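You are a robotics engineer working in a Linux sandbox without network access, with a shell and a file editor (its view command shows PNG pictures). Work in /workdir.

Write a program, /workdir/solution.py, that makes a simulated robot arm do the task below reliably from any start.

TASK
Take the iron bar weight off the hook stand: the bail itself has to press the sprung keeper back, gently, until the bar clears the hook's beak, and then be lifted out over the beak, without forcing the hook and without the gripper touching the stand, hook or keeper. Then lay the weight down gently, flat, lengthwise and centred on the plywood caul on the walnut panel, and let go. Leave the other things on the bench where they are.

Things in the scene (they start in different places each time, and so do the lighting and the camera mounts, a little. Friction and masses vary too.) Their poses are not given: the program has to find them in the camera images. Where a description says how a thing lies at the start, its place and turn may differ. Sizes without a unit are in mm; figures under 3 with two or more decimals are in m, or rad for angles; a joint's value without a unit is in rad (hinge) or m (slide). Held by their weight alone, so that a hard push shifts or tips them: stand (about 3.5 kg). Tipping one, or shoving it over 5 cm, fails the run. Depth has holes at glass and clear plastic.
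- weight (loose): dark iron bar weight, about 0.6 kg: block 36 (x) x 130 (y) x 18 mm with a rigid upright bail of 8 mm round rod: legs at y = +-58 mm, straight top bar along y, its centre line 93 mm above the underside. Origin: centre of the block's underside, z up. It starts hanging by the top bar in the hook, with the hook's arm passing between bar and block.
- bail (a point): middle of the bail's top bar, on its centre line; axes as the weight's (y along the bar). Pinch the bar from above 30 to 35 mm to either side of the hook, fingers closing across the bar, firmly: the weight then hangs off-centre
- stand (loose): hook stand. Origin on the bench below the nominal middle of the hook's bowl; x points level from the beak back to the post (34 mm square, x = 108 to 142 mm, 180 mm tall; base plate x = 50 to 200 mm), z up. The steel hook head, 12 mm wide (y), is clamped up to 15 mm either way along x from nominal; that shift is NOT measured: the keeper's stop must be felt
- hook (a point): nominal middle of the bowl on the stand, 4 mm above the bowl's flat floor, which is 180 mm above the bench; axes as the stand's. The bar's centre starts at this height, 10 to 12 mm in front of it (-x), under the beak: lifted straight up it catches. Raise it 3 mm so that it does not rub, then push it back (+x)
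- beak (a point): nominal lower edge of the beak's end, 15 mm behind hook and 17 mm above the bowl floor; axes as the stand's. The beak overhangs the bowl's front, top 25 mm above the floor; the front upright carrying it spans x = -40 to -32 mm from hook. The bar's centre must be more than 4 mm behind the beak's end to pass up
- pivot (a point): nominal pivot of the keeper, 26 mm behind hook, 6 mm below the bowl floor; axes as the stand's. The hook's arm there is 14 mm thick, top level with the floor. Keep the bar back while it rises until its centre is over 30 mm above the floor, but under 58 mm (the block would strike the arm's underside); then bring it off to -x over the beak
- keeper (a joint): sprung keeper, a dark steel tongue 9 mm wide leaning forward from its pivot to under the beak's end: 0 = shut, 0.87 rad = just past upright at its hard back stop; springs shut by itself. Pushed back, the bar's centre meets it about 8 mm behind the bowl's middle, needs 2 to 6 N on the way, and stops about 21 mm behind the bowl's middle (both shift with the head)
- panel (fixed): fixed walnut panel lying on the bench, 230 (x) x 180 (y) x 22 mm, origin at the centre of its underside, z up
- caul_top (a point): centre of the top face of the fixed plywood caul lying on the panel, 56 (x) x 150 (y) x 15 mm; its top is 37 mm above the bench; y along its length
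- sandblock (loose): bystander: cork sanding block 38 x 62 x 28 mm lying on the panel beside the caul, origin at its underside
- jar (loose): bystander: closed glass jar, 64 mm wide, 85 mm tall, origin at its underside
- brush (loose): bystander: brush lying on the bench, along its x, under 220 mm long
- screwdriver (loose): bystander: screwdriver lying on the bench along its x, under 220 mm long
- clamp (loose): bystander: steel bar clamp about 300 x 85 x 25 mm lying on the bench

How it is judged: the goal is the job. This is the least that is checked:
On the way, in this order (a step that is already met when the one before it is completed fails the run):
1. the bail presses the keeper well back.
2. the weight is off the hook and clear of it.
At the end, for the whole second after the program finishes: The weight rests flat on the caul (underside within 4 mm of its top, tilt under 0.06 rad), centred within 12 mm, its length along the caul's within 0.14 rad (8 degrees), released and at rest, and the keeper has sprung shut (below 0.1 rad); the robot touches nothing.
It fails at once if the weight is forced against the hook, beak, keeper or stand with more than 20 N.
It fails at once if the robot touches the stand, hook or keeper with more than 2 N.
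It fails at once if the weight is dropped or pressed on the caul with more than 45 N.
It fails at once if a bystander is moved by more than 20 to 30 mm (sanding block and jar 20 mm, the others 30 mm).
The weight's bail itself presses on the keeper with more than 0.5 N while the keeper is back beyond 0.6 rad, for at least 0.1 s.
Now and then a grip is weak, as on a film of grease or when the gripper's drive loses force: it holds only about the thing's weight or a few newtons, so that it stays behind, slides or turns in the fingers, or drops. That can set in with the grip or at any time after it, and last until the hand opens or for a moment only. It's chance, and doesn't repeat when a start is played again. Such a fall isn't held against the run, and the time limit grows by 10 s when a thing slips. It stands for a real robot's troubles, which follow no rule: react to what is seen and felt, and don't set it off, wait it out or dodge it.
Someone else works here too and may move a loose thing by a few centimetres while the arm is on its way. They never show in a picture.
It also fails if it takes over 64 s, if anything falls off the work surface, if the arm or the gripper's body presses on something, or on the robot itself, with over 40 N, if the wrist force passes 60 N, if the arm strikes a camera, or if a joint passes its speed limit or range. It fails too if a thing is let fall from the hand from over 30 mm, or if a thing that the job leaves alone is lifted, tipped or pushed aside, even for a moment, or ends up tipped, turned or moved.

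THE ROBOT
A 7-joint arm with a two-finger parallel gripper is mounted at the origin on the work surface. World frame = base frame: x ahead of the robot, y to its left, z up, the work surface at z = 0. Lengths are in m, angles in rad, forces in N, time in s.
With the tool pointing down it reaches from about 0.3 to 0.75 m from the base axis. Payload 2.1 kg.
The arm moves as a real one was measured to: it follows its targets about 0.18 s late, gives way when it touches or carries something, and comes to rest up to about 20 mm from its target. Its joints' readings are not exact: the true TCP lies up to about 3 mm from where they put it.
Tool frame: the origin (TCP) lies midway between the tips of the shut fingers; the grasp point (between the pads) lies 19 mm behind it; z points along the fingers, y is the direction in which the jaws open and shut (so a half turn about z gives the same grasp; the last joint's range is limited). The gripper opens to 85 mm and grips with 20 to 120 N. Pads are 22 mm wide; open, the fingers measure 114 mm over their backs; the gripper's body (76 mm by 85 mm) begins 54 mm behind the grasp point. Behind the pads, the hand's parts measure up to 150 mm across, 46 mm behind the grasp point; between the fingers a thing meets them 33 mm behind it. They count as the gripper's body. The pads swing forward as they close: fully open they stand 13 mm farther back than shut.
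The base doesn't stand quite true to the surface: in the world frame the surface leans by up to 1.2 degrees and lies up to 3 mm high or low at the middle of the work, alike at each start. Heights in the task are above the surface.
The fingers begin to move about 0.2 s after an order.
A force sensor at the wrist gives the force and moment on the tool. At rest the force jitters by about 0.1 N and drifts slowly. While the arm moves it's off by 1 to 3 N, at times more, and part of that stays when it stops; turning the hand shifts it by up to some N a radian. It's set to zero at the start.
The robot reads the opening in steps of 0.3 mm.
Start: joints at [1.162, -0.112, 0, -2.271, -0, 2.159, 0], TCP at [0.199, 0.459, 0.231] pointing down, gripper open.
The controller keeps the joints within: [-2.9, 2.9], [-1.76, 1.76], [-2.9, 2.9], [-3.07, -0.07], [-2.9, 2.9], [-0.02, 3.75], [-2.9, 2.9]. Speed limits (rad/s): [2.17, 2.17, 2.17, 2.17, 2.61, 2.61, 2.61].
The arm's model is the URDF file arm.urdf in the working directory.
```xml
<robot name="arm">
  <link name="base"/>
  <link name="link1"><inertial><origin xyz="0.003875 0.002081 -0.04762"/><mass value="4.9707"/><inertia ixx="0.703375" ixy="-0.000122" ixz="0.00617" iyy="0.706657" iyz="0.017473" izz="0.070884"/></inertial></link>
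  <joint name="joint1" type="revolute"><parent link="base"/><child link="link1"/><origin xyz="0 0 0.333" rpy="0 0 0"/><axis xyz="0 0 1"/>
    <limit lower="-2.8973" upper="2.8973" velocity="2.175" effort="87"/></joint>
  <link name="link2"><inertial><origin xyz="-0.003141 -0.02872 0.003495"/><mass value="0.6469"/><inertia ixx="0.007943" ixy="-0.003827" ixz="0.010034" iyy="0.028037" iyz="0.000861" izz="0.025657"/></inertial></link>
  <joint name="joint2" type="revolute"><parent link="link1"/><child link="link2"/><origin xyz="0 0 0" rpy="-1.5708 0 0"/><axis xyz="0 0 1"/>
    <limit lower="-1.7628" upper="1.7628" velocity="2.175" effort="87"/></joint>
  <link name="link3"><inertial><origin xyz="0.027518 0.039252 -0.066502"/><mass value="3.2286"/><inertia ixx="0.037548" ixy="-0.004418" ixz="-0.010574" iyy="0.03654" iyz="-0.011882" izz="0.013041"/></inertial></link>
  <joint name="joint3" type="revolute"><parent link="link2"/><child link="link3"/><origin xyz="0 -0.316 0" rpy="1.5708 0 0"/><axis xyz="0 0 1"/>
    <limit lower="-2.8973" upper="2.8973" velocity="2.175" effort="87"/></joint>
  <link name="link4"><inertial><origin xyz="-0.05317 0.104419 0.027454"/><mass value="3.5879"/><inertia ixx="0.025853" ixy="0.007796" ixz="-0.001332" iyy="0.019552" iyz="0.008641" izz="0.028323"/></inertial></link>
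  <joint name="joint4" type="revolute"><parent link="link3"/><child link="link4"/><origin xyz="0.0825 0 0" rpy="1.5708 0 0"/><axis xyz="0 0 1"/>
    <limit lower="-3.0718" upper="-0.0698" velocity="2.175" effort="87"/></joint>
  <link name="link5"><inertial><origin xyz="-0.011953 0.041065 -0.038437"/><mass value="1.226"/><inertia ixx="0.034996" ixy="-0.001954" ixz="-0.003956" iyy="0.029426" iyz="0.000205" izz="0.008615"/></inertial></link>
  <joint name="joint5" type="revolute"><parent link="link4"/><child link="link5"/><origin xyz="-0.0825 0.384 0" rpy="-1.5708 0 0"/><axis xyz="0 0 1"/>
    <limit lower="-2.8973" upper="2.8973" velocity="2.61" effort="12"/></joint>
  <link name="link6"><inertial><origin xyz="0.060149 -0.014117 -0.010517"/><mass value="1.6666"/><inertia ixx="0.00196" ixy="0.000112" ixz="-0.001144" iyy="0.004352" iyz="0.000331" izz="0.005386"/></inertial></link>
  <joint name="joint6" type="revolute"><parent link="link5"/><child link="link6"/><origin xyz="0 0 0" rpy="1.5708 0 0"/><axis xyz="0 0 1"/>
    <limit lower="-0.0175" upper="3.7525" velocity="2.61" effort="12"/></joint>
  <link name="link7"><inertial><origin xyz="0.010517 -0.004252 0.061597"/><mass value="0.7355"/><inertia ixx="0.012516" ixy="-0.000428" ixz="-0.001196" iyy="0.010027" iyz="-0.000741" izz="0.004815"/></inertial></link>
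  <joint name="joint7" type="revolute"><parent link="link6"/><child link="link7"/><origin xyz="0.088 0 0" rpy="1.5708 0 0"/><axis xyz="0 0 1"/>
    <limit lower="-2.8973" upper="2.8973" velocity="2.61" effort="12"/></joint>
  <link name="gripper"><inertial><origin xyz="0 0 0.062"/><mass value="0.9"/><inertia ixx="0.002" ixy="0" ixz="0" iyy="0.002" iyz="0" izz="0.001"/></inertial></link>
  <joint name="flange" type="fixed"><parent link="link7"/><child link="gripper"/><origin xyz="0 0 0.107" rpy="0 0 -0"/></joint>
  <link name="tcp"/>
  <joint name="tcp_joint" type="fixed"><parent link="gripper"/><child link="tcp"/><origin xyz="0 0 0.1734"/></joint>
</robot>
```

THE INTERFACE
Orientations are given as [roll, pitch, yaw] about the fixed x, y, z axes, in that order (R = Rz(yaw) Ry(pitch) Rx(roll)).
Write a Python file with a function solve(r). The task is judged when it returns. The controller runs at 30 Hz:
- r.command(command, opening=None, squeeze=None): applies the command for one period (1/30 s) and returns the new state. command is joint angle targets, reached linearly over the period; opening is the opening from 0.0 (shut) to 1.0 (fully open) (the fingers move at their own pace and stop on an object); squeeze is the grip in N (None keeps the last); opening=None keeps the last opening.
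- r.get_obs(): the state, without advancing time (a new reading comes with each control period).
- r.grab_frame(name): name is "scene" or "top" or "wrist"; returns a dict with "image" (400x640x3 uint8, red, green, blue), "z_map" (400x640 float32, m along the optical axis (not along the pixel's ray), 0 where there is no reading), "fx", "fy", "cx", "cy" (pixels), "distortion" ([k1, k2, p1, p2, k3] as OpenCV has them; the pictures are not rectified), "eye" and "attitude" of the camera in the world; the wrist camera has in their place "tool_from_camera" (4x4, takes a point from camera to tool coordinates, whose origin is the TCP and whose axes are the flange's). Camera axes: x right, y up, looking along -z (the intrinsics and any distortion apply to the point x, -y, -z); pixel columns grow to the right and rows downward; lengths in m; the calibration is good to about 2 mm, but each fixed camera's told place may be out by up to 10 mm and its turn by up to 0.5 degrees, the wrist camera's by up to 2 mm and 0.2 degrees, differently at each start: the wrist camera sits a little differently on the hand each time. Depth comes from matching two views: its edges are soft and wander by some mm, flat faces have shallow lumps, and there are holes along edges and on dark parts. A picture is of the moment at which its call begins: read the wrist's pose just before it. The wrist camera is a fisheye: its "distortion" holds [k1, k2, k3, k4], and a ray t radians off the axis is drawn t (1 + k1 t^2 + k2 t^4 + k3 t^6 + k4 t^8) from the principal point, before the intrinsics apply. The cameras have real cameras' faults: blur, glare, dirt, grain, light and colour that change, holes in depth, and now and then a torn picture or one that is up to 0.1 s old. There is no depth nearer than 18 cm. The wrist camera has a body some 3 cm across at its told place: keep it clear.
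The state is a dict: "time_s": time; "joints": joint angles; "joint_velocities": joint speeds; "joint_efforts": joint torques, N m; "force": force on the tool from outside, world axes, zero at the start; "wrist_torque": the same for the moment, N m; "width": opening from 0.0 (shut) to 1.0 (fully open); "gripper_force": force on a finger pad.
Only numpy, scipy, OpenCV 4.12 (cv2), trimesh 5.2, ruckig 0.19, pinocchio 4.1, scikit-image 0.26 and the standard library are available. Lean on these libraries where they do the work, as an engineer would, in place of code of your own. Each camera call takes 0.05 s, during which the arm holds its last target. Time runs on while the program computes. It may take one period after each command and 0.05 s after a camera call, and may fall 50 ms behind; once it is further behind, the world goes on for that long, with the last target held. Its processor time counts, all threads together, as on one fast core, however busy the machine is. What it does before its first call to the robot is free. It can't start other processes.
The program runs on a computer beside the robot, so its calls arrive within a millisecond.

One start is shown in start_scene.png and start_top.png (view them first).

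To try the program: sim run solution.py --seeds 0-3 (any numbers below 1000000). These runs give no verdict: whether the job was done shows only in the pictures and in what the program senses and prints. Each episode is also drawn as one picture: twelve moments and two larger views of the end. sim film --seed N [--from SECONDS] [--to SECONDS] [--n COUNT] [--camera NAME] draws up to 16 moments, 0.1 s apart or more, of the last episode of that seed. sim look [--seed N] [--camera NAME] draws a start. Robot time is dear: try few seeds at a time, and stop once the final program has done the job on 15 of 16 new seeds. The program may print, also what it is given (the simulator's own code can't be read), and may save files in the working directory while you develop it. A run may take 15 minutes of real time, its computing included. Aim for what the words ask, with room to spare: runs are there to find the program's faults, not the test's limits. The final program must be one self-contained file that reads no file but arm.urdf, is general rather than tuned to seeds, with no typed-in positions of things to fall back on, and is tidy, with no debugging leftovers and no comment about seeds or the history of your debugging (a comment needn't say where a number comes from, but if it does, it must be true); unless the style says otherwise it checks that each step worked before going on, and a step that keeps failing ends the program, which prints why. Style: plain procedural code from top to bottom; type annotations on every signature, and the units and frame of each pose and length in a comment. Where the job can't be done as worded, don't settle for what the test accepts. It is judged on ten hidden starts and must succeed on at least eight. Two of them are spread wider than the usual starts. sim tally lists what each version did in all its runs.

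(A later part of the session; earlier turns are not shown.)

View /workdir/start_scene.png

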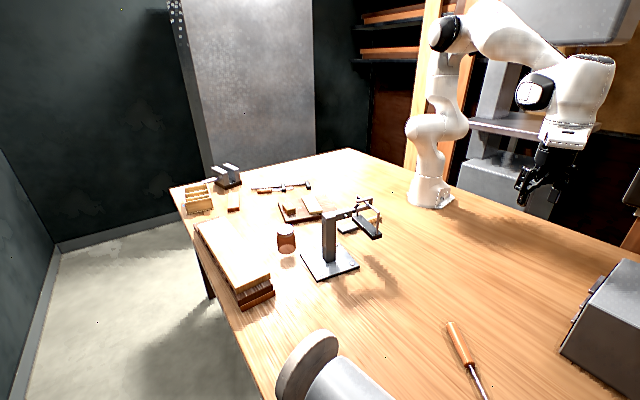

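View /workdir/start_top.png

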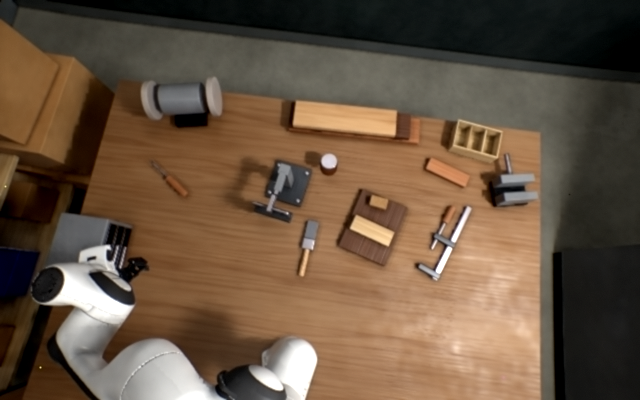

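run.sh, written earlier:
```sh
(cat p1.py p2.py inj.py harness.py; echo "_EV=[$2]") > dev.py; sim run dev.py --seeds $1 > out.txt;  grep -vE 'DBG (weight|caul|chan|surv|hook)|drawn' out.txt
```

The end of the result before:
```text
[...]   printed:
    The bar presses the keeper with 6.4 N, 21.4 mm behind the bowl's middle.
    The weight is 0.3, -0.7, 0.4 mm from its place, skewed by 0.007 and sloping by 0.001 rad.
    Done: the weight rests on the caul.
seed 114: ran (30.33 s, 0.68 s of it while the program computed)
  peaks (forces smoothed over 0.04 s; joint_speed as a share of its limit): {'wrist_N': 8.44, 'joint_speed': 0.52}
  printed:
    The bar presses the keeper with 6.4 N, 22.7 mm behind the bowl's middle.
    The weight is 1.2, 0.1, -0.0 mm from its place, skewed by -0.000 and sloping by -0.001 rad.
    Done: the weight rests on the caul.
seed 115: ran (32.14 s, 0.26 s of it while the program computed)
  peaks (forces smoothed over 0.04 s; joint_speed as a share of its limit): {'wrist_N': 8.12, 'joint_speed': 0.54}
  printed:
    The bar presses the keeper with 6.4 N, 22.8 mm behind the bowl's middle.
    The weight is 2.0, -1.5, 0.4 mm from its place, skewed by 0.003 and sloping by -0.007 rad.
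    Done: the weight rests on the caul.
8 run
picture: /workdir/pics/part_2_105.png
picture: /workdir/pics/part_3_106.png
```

```bash
cd /workdir; python3 -c "
import cv2,glob,numpy as np
im=[cv2.resize(cv2.imread(glob.glob(f'pics/film_*_{s}.png')[0])[675:],None,fx=.5,fy=.5,interpolation=cv2.INTER_AREA) for s in range(100,116)]
im+=[0*im[0]]*2
cv2.imwrite('a.png',np.vstack([np.hstack(im[i:i+3]) for i in range(0,18,3)]))"; sim tally | tail -8; grep -nE 'DBG|seed' solution.py
```

View /workdir/a.png

View /workdir/pics/part_2_105.png

View /workdir/pics/part_3_106.png

```text
version 8, dev.py: 1 runs, on seeds 10; peak wrist force 10 N, highest fall 8 mm, largest shift of a thing to be left alone 0 mm
version 9, dev.py: 1 runs, on seeds 11; peak wrist force 9 N, highest fall 10 mm, largest shift of a thing to be left alone 0 mm
version 10, dev.py: 1 runs, on seeds 12; peak wrist force 9 N, highest fall 0 mm, largest shift of a thing to be left alone 0 mm
version 11, dev.py: 1 runs, on seeds 13; peak wrist force 9 N, highest fall 0 mm, largest shift of a thing to be left alone 0 mm
version 12, dev.py: 1 runs, on seeds 14; peak wrist force 8 N, highest fall 0 mm, largest shift of a thing to be left alone 0 mm
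version 13, dev.py: 1 runs, on seeds 11; peak wrist force 8 N, highest fall 23 mm, largest shift of a thing to be left alone 0 mm
version 14, dev.py: 1 runs, on seeds 12; peak wrist force 9 N, highest fall 1 mm, largest shift of a thing to be left alone 0 mm
version 15, solution.py as it stands: 16 runs, on seeds 100-115; peak wrist force 10 N, highest fall 0 mm, largest shift of a thing to be left alone 0 mm
```

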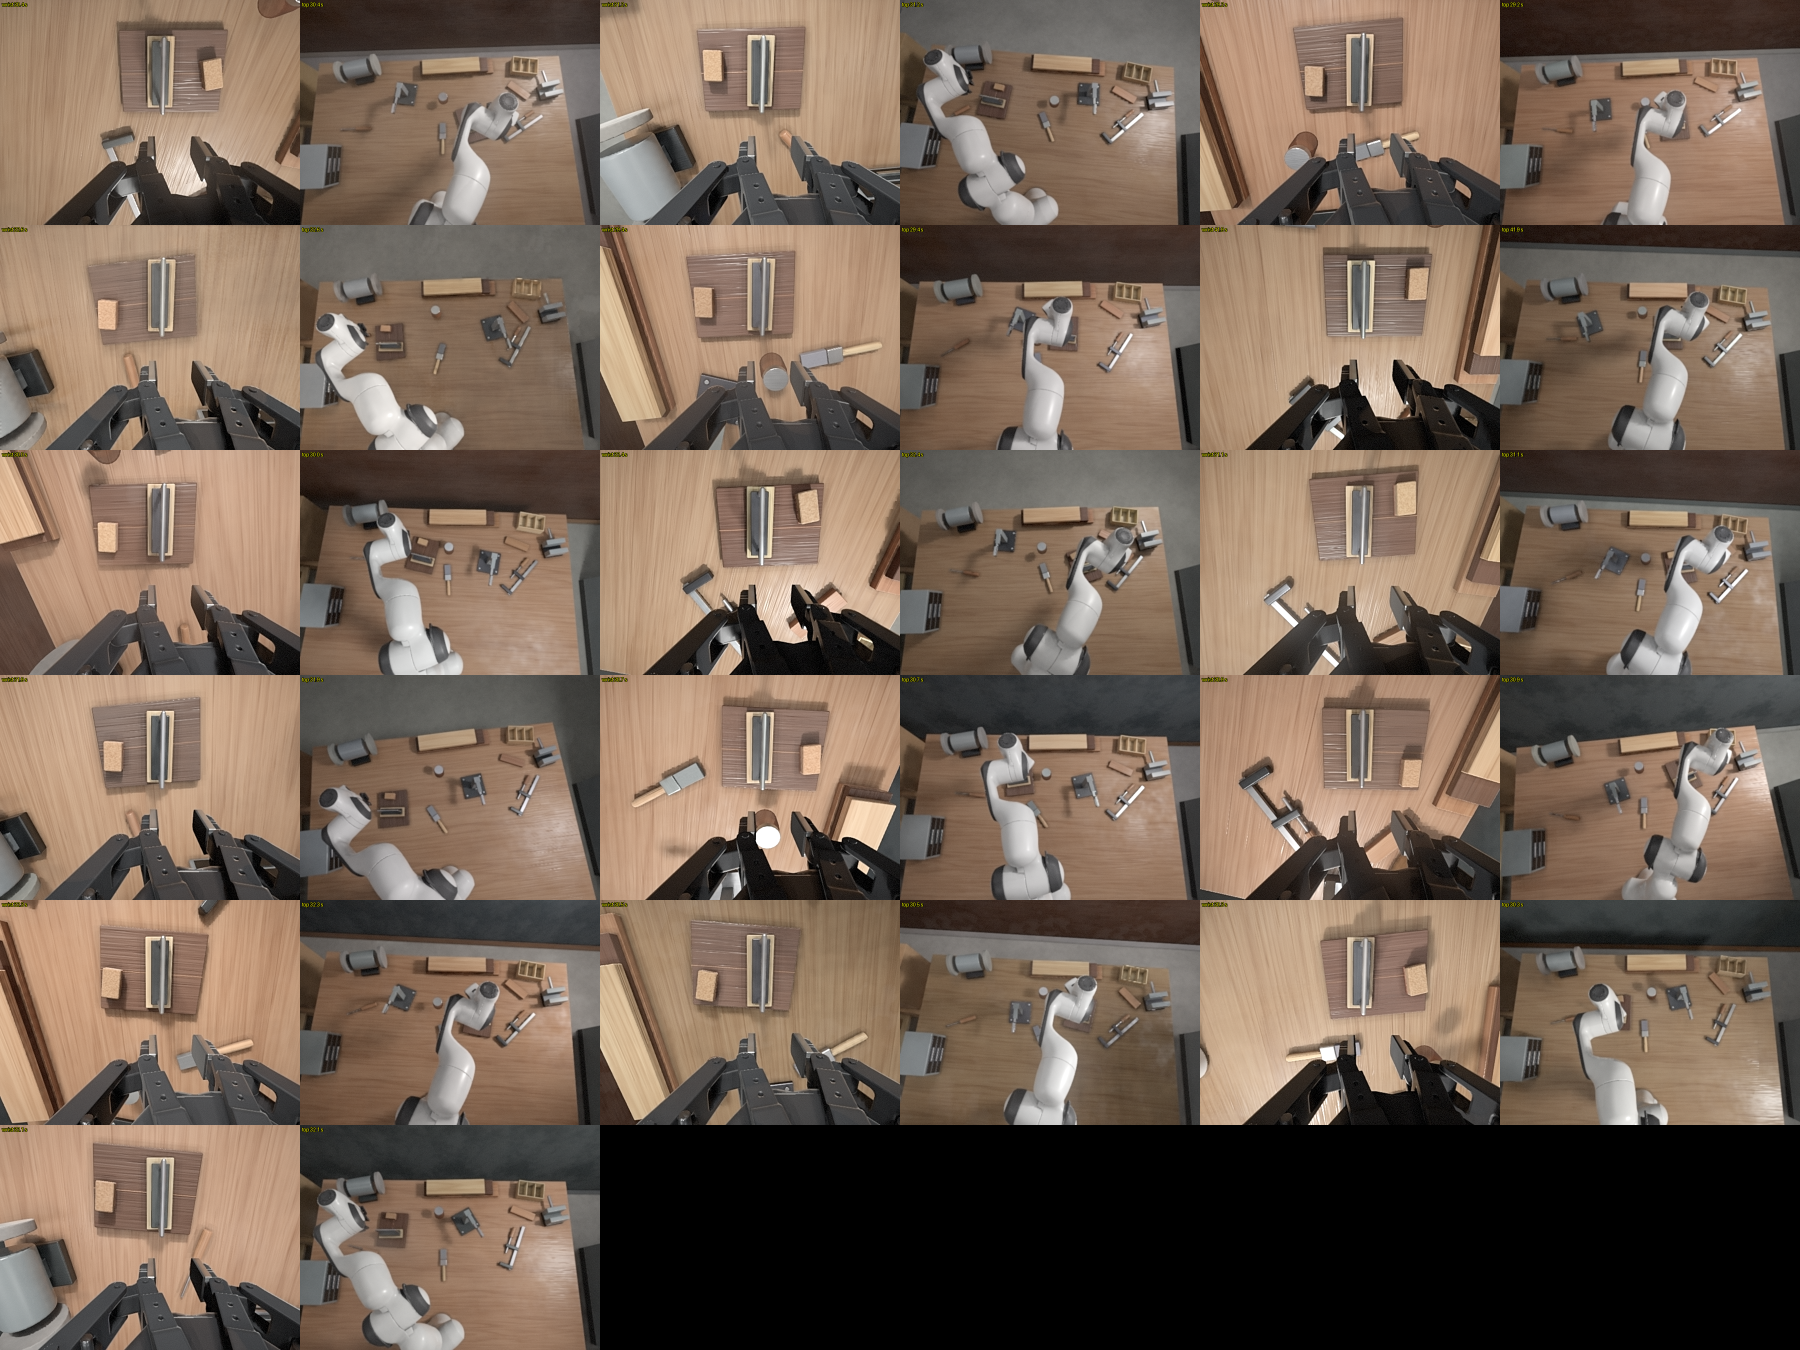

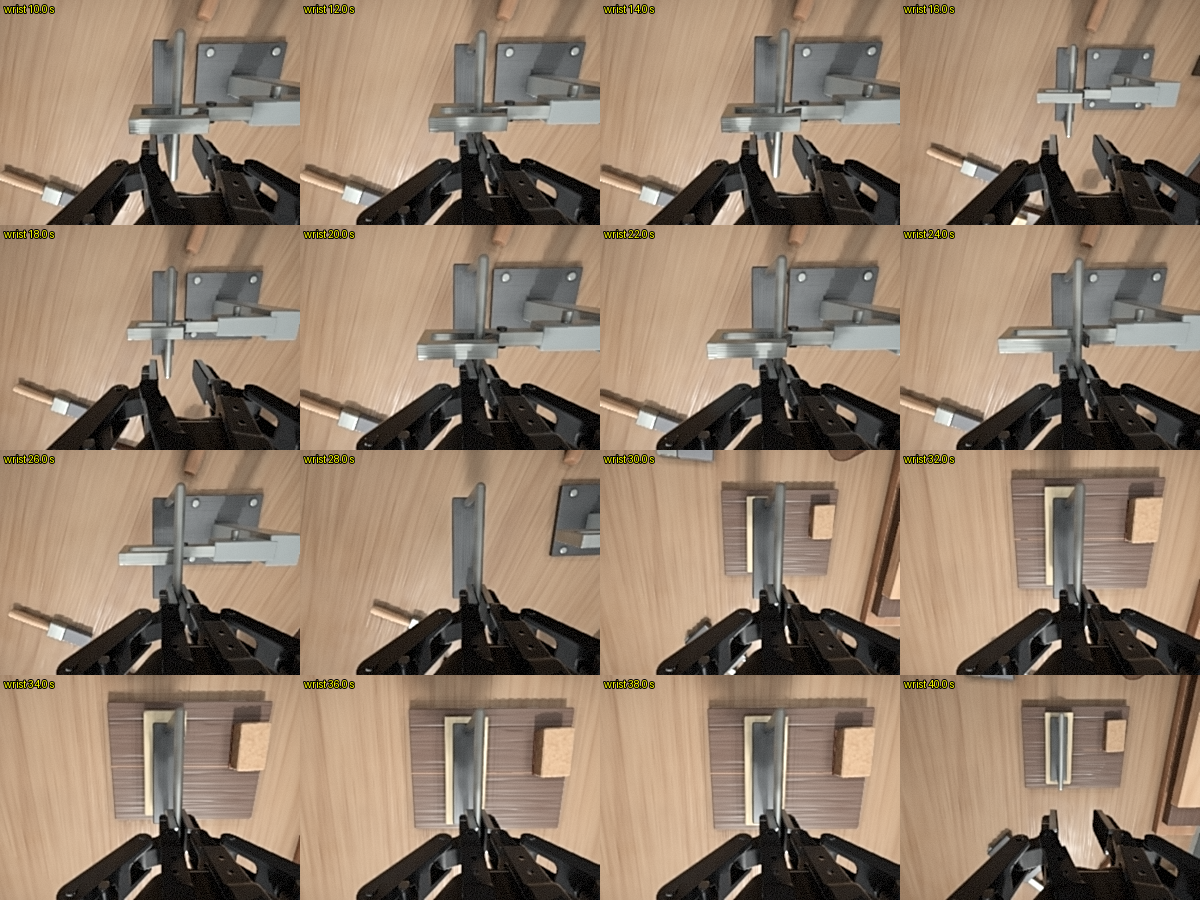

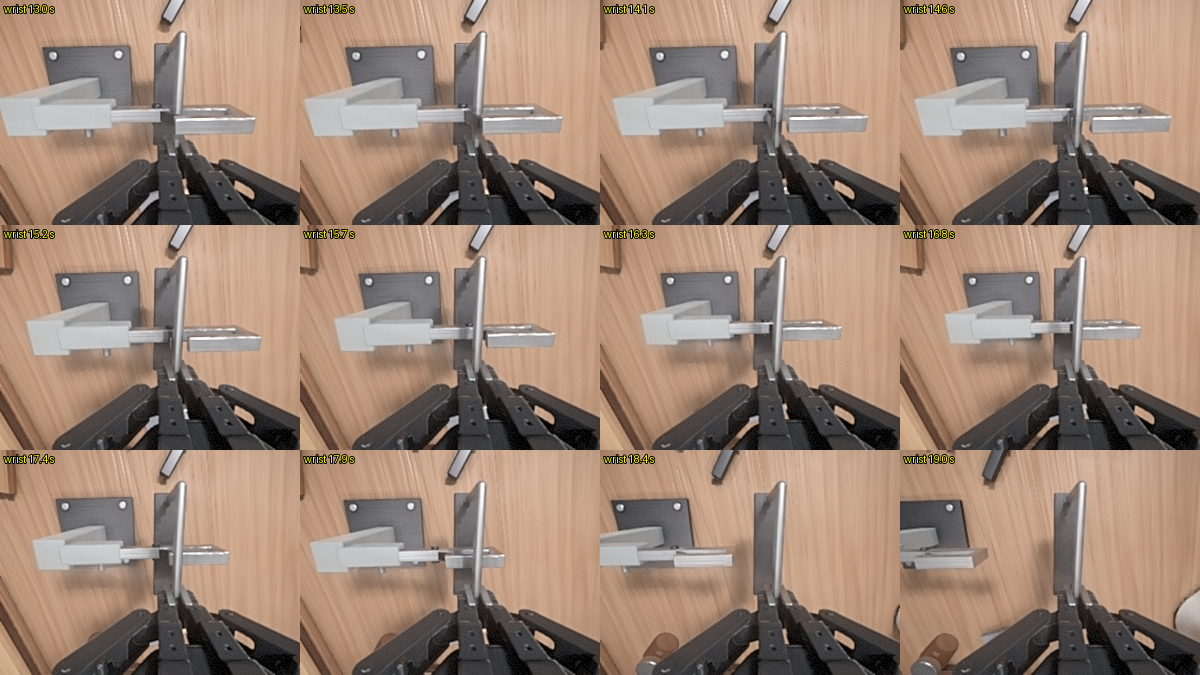

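```bash
cd /workdir; mkdir -p scratch; mv a.png b.png c.png x*.png base.py cap0.py cap1.py dev.py harness.py idn.py inj.py inj2.py lib.py out.txt p1.py p2.py plant.py run.sh t.py t2.py t3.py t4.py tune.py v.py data scratch/; ls; sim tally
python3 -c "
import ast
print('unannotated:',[f.name for f in ast.walk(ast.parse(open('solution.py').read())) if isinstance(f,ast.FunctionDef) and (f.returns is None or any(a.annotation is None for a in f.args.args))])"
```

```text
arm.urdf
pics
scratch
solution.py
start_scene.png
start_top.png
versions 1-3: 9 runs
version 4, dev.py: 4 runs, on seeds 1-4; peak wrist force 10 N, highest fall 0 mm, largest shift of a thing to be left alone 0 mm
version 5, dev.py: 3 runs, on seeds 5-7; peak wrist force 10 N, highest fall 100 mm, largest shift of a thing to be left alone 0 mm
version 6, dev.py: 2 runs, on seeds 8-9; peak wrist force 10 N, highest fall 105 mm, largest shift of a thing to be left alone 11 mm
version 7, dev.py: 1 runs, on seeds 0; peak wrist force 9 N, highest fall 4 mm, largest shift of a thing to be left alone 0 mm
version 8, dev.py: 1 runs, on seeds 10; peak wrist force 10 N, highest fall 8 mm, largest shift of a thing to be left alone 0 mm
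version 9, dev.py: 1 runs, on seeds 11; peak wrist force 9 N, highest fall 10 mm, largest shift of a thing to be left alone 0 mm
version 10, dev.py: 1 runs, on seeds 12; peak wrist force 9 N, highest fall 0 mm, largest shift of a thing to be left alone 0 mm
version 11, dev.py: 1 runs, on seeds 13; peak wrist force 9 N, highest fall 0 mm, largest shift of a thing to be left alone 0 mm
version 12, dev.py: 1 runs, on seeds 14; peak wrist force 8 N, highest fall 0 mm, largest shift of a thing to be left alone 0 mm
version 13, dev.py: 1 runs, on seeds 11; peak wrist force 8 N, highest fall 23 mm, largest shift of a thing to be left alone 0 mm
version 14, dev.py: 1 runs, on seeds 12; peak wrist force 9 N, highest fall 1 mm, largest shift of a thing to be left alone 0 mm
version 15, solution.py as it stands: 16 runs, on seeds 100-115; peak wrist force 10 N, highest fall 0 mm, largest shift of a thing to be left alone 0 mm
unannotated: []
```

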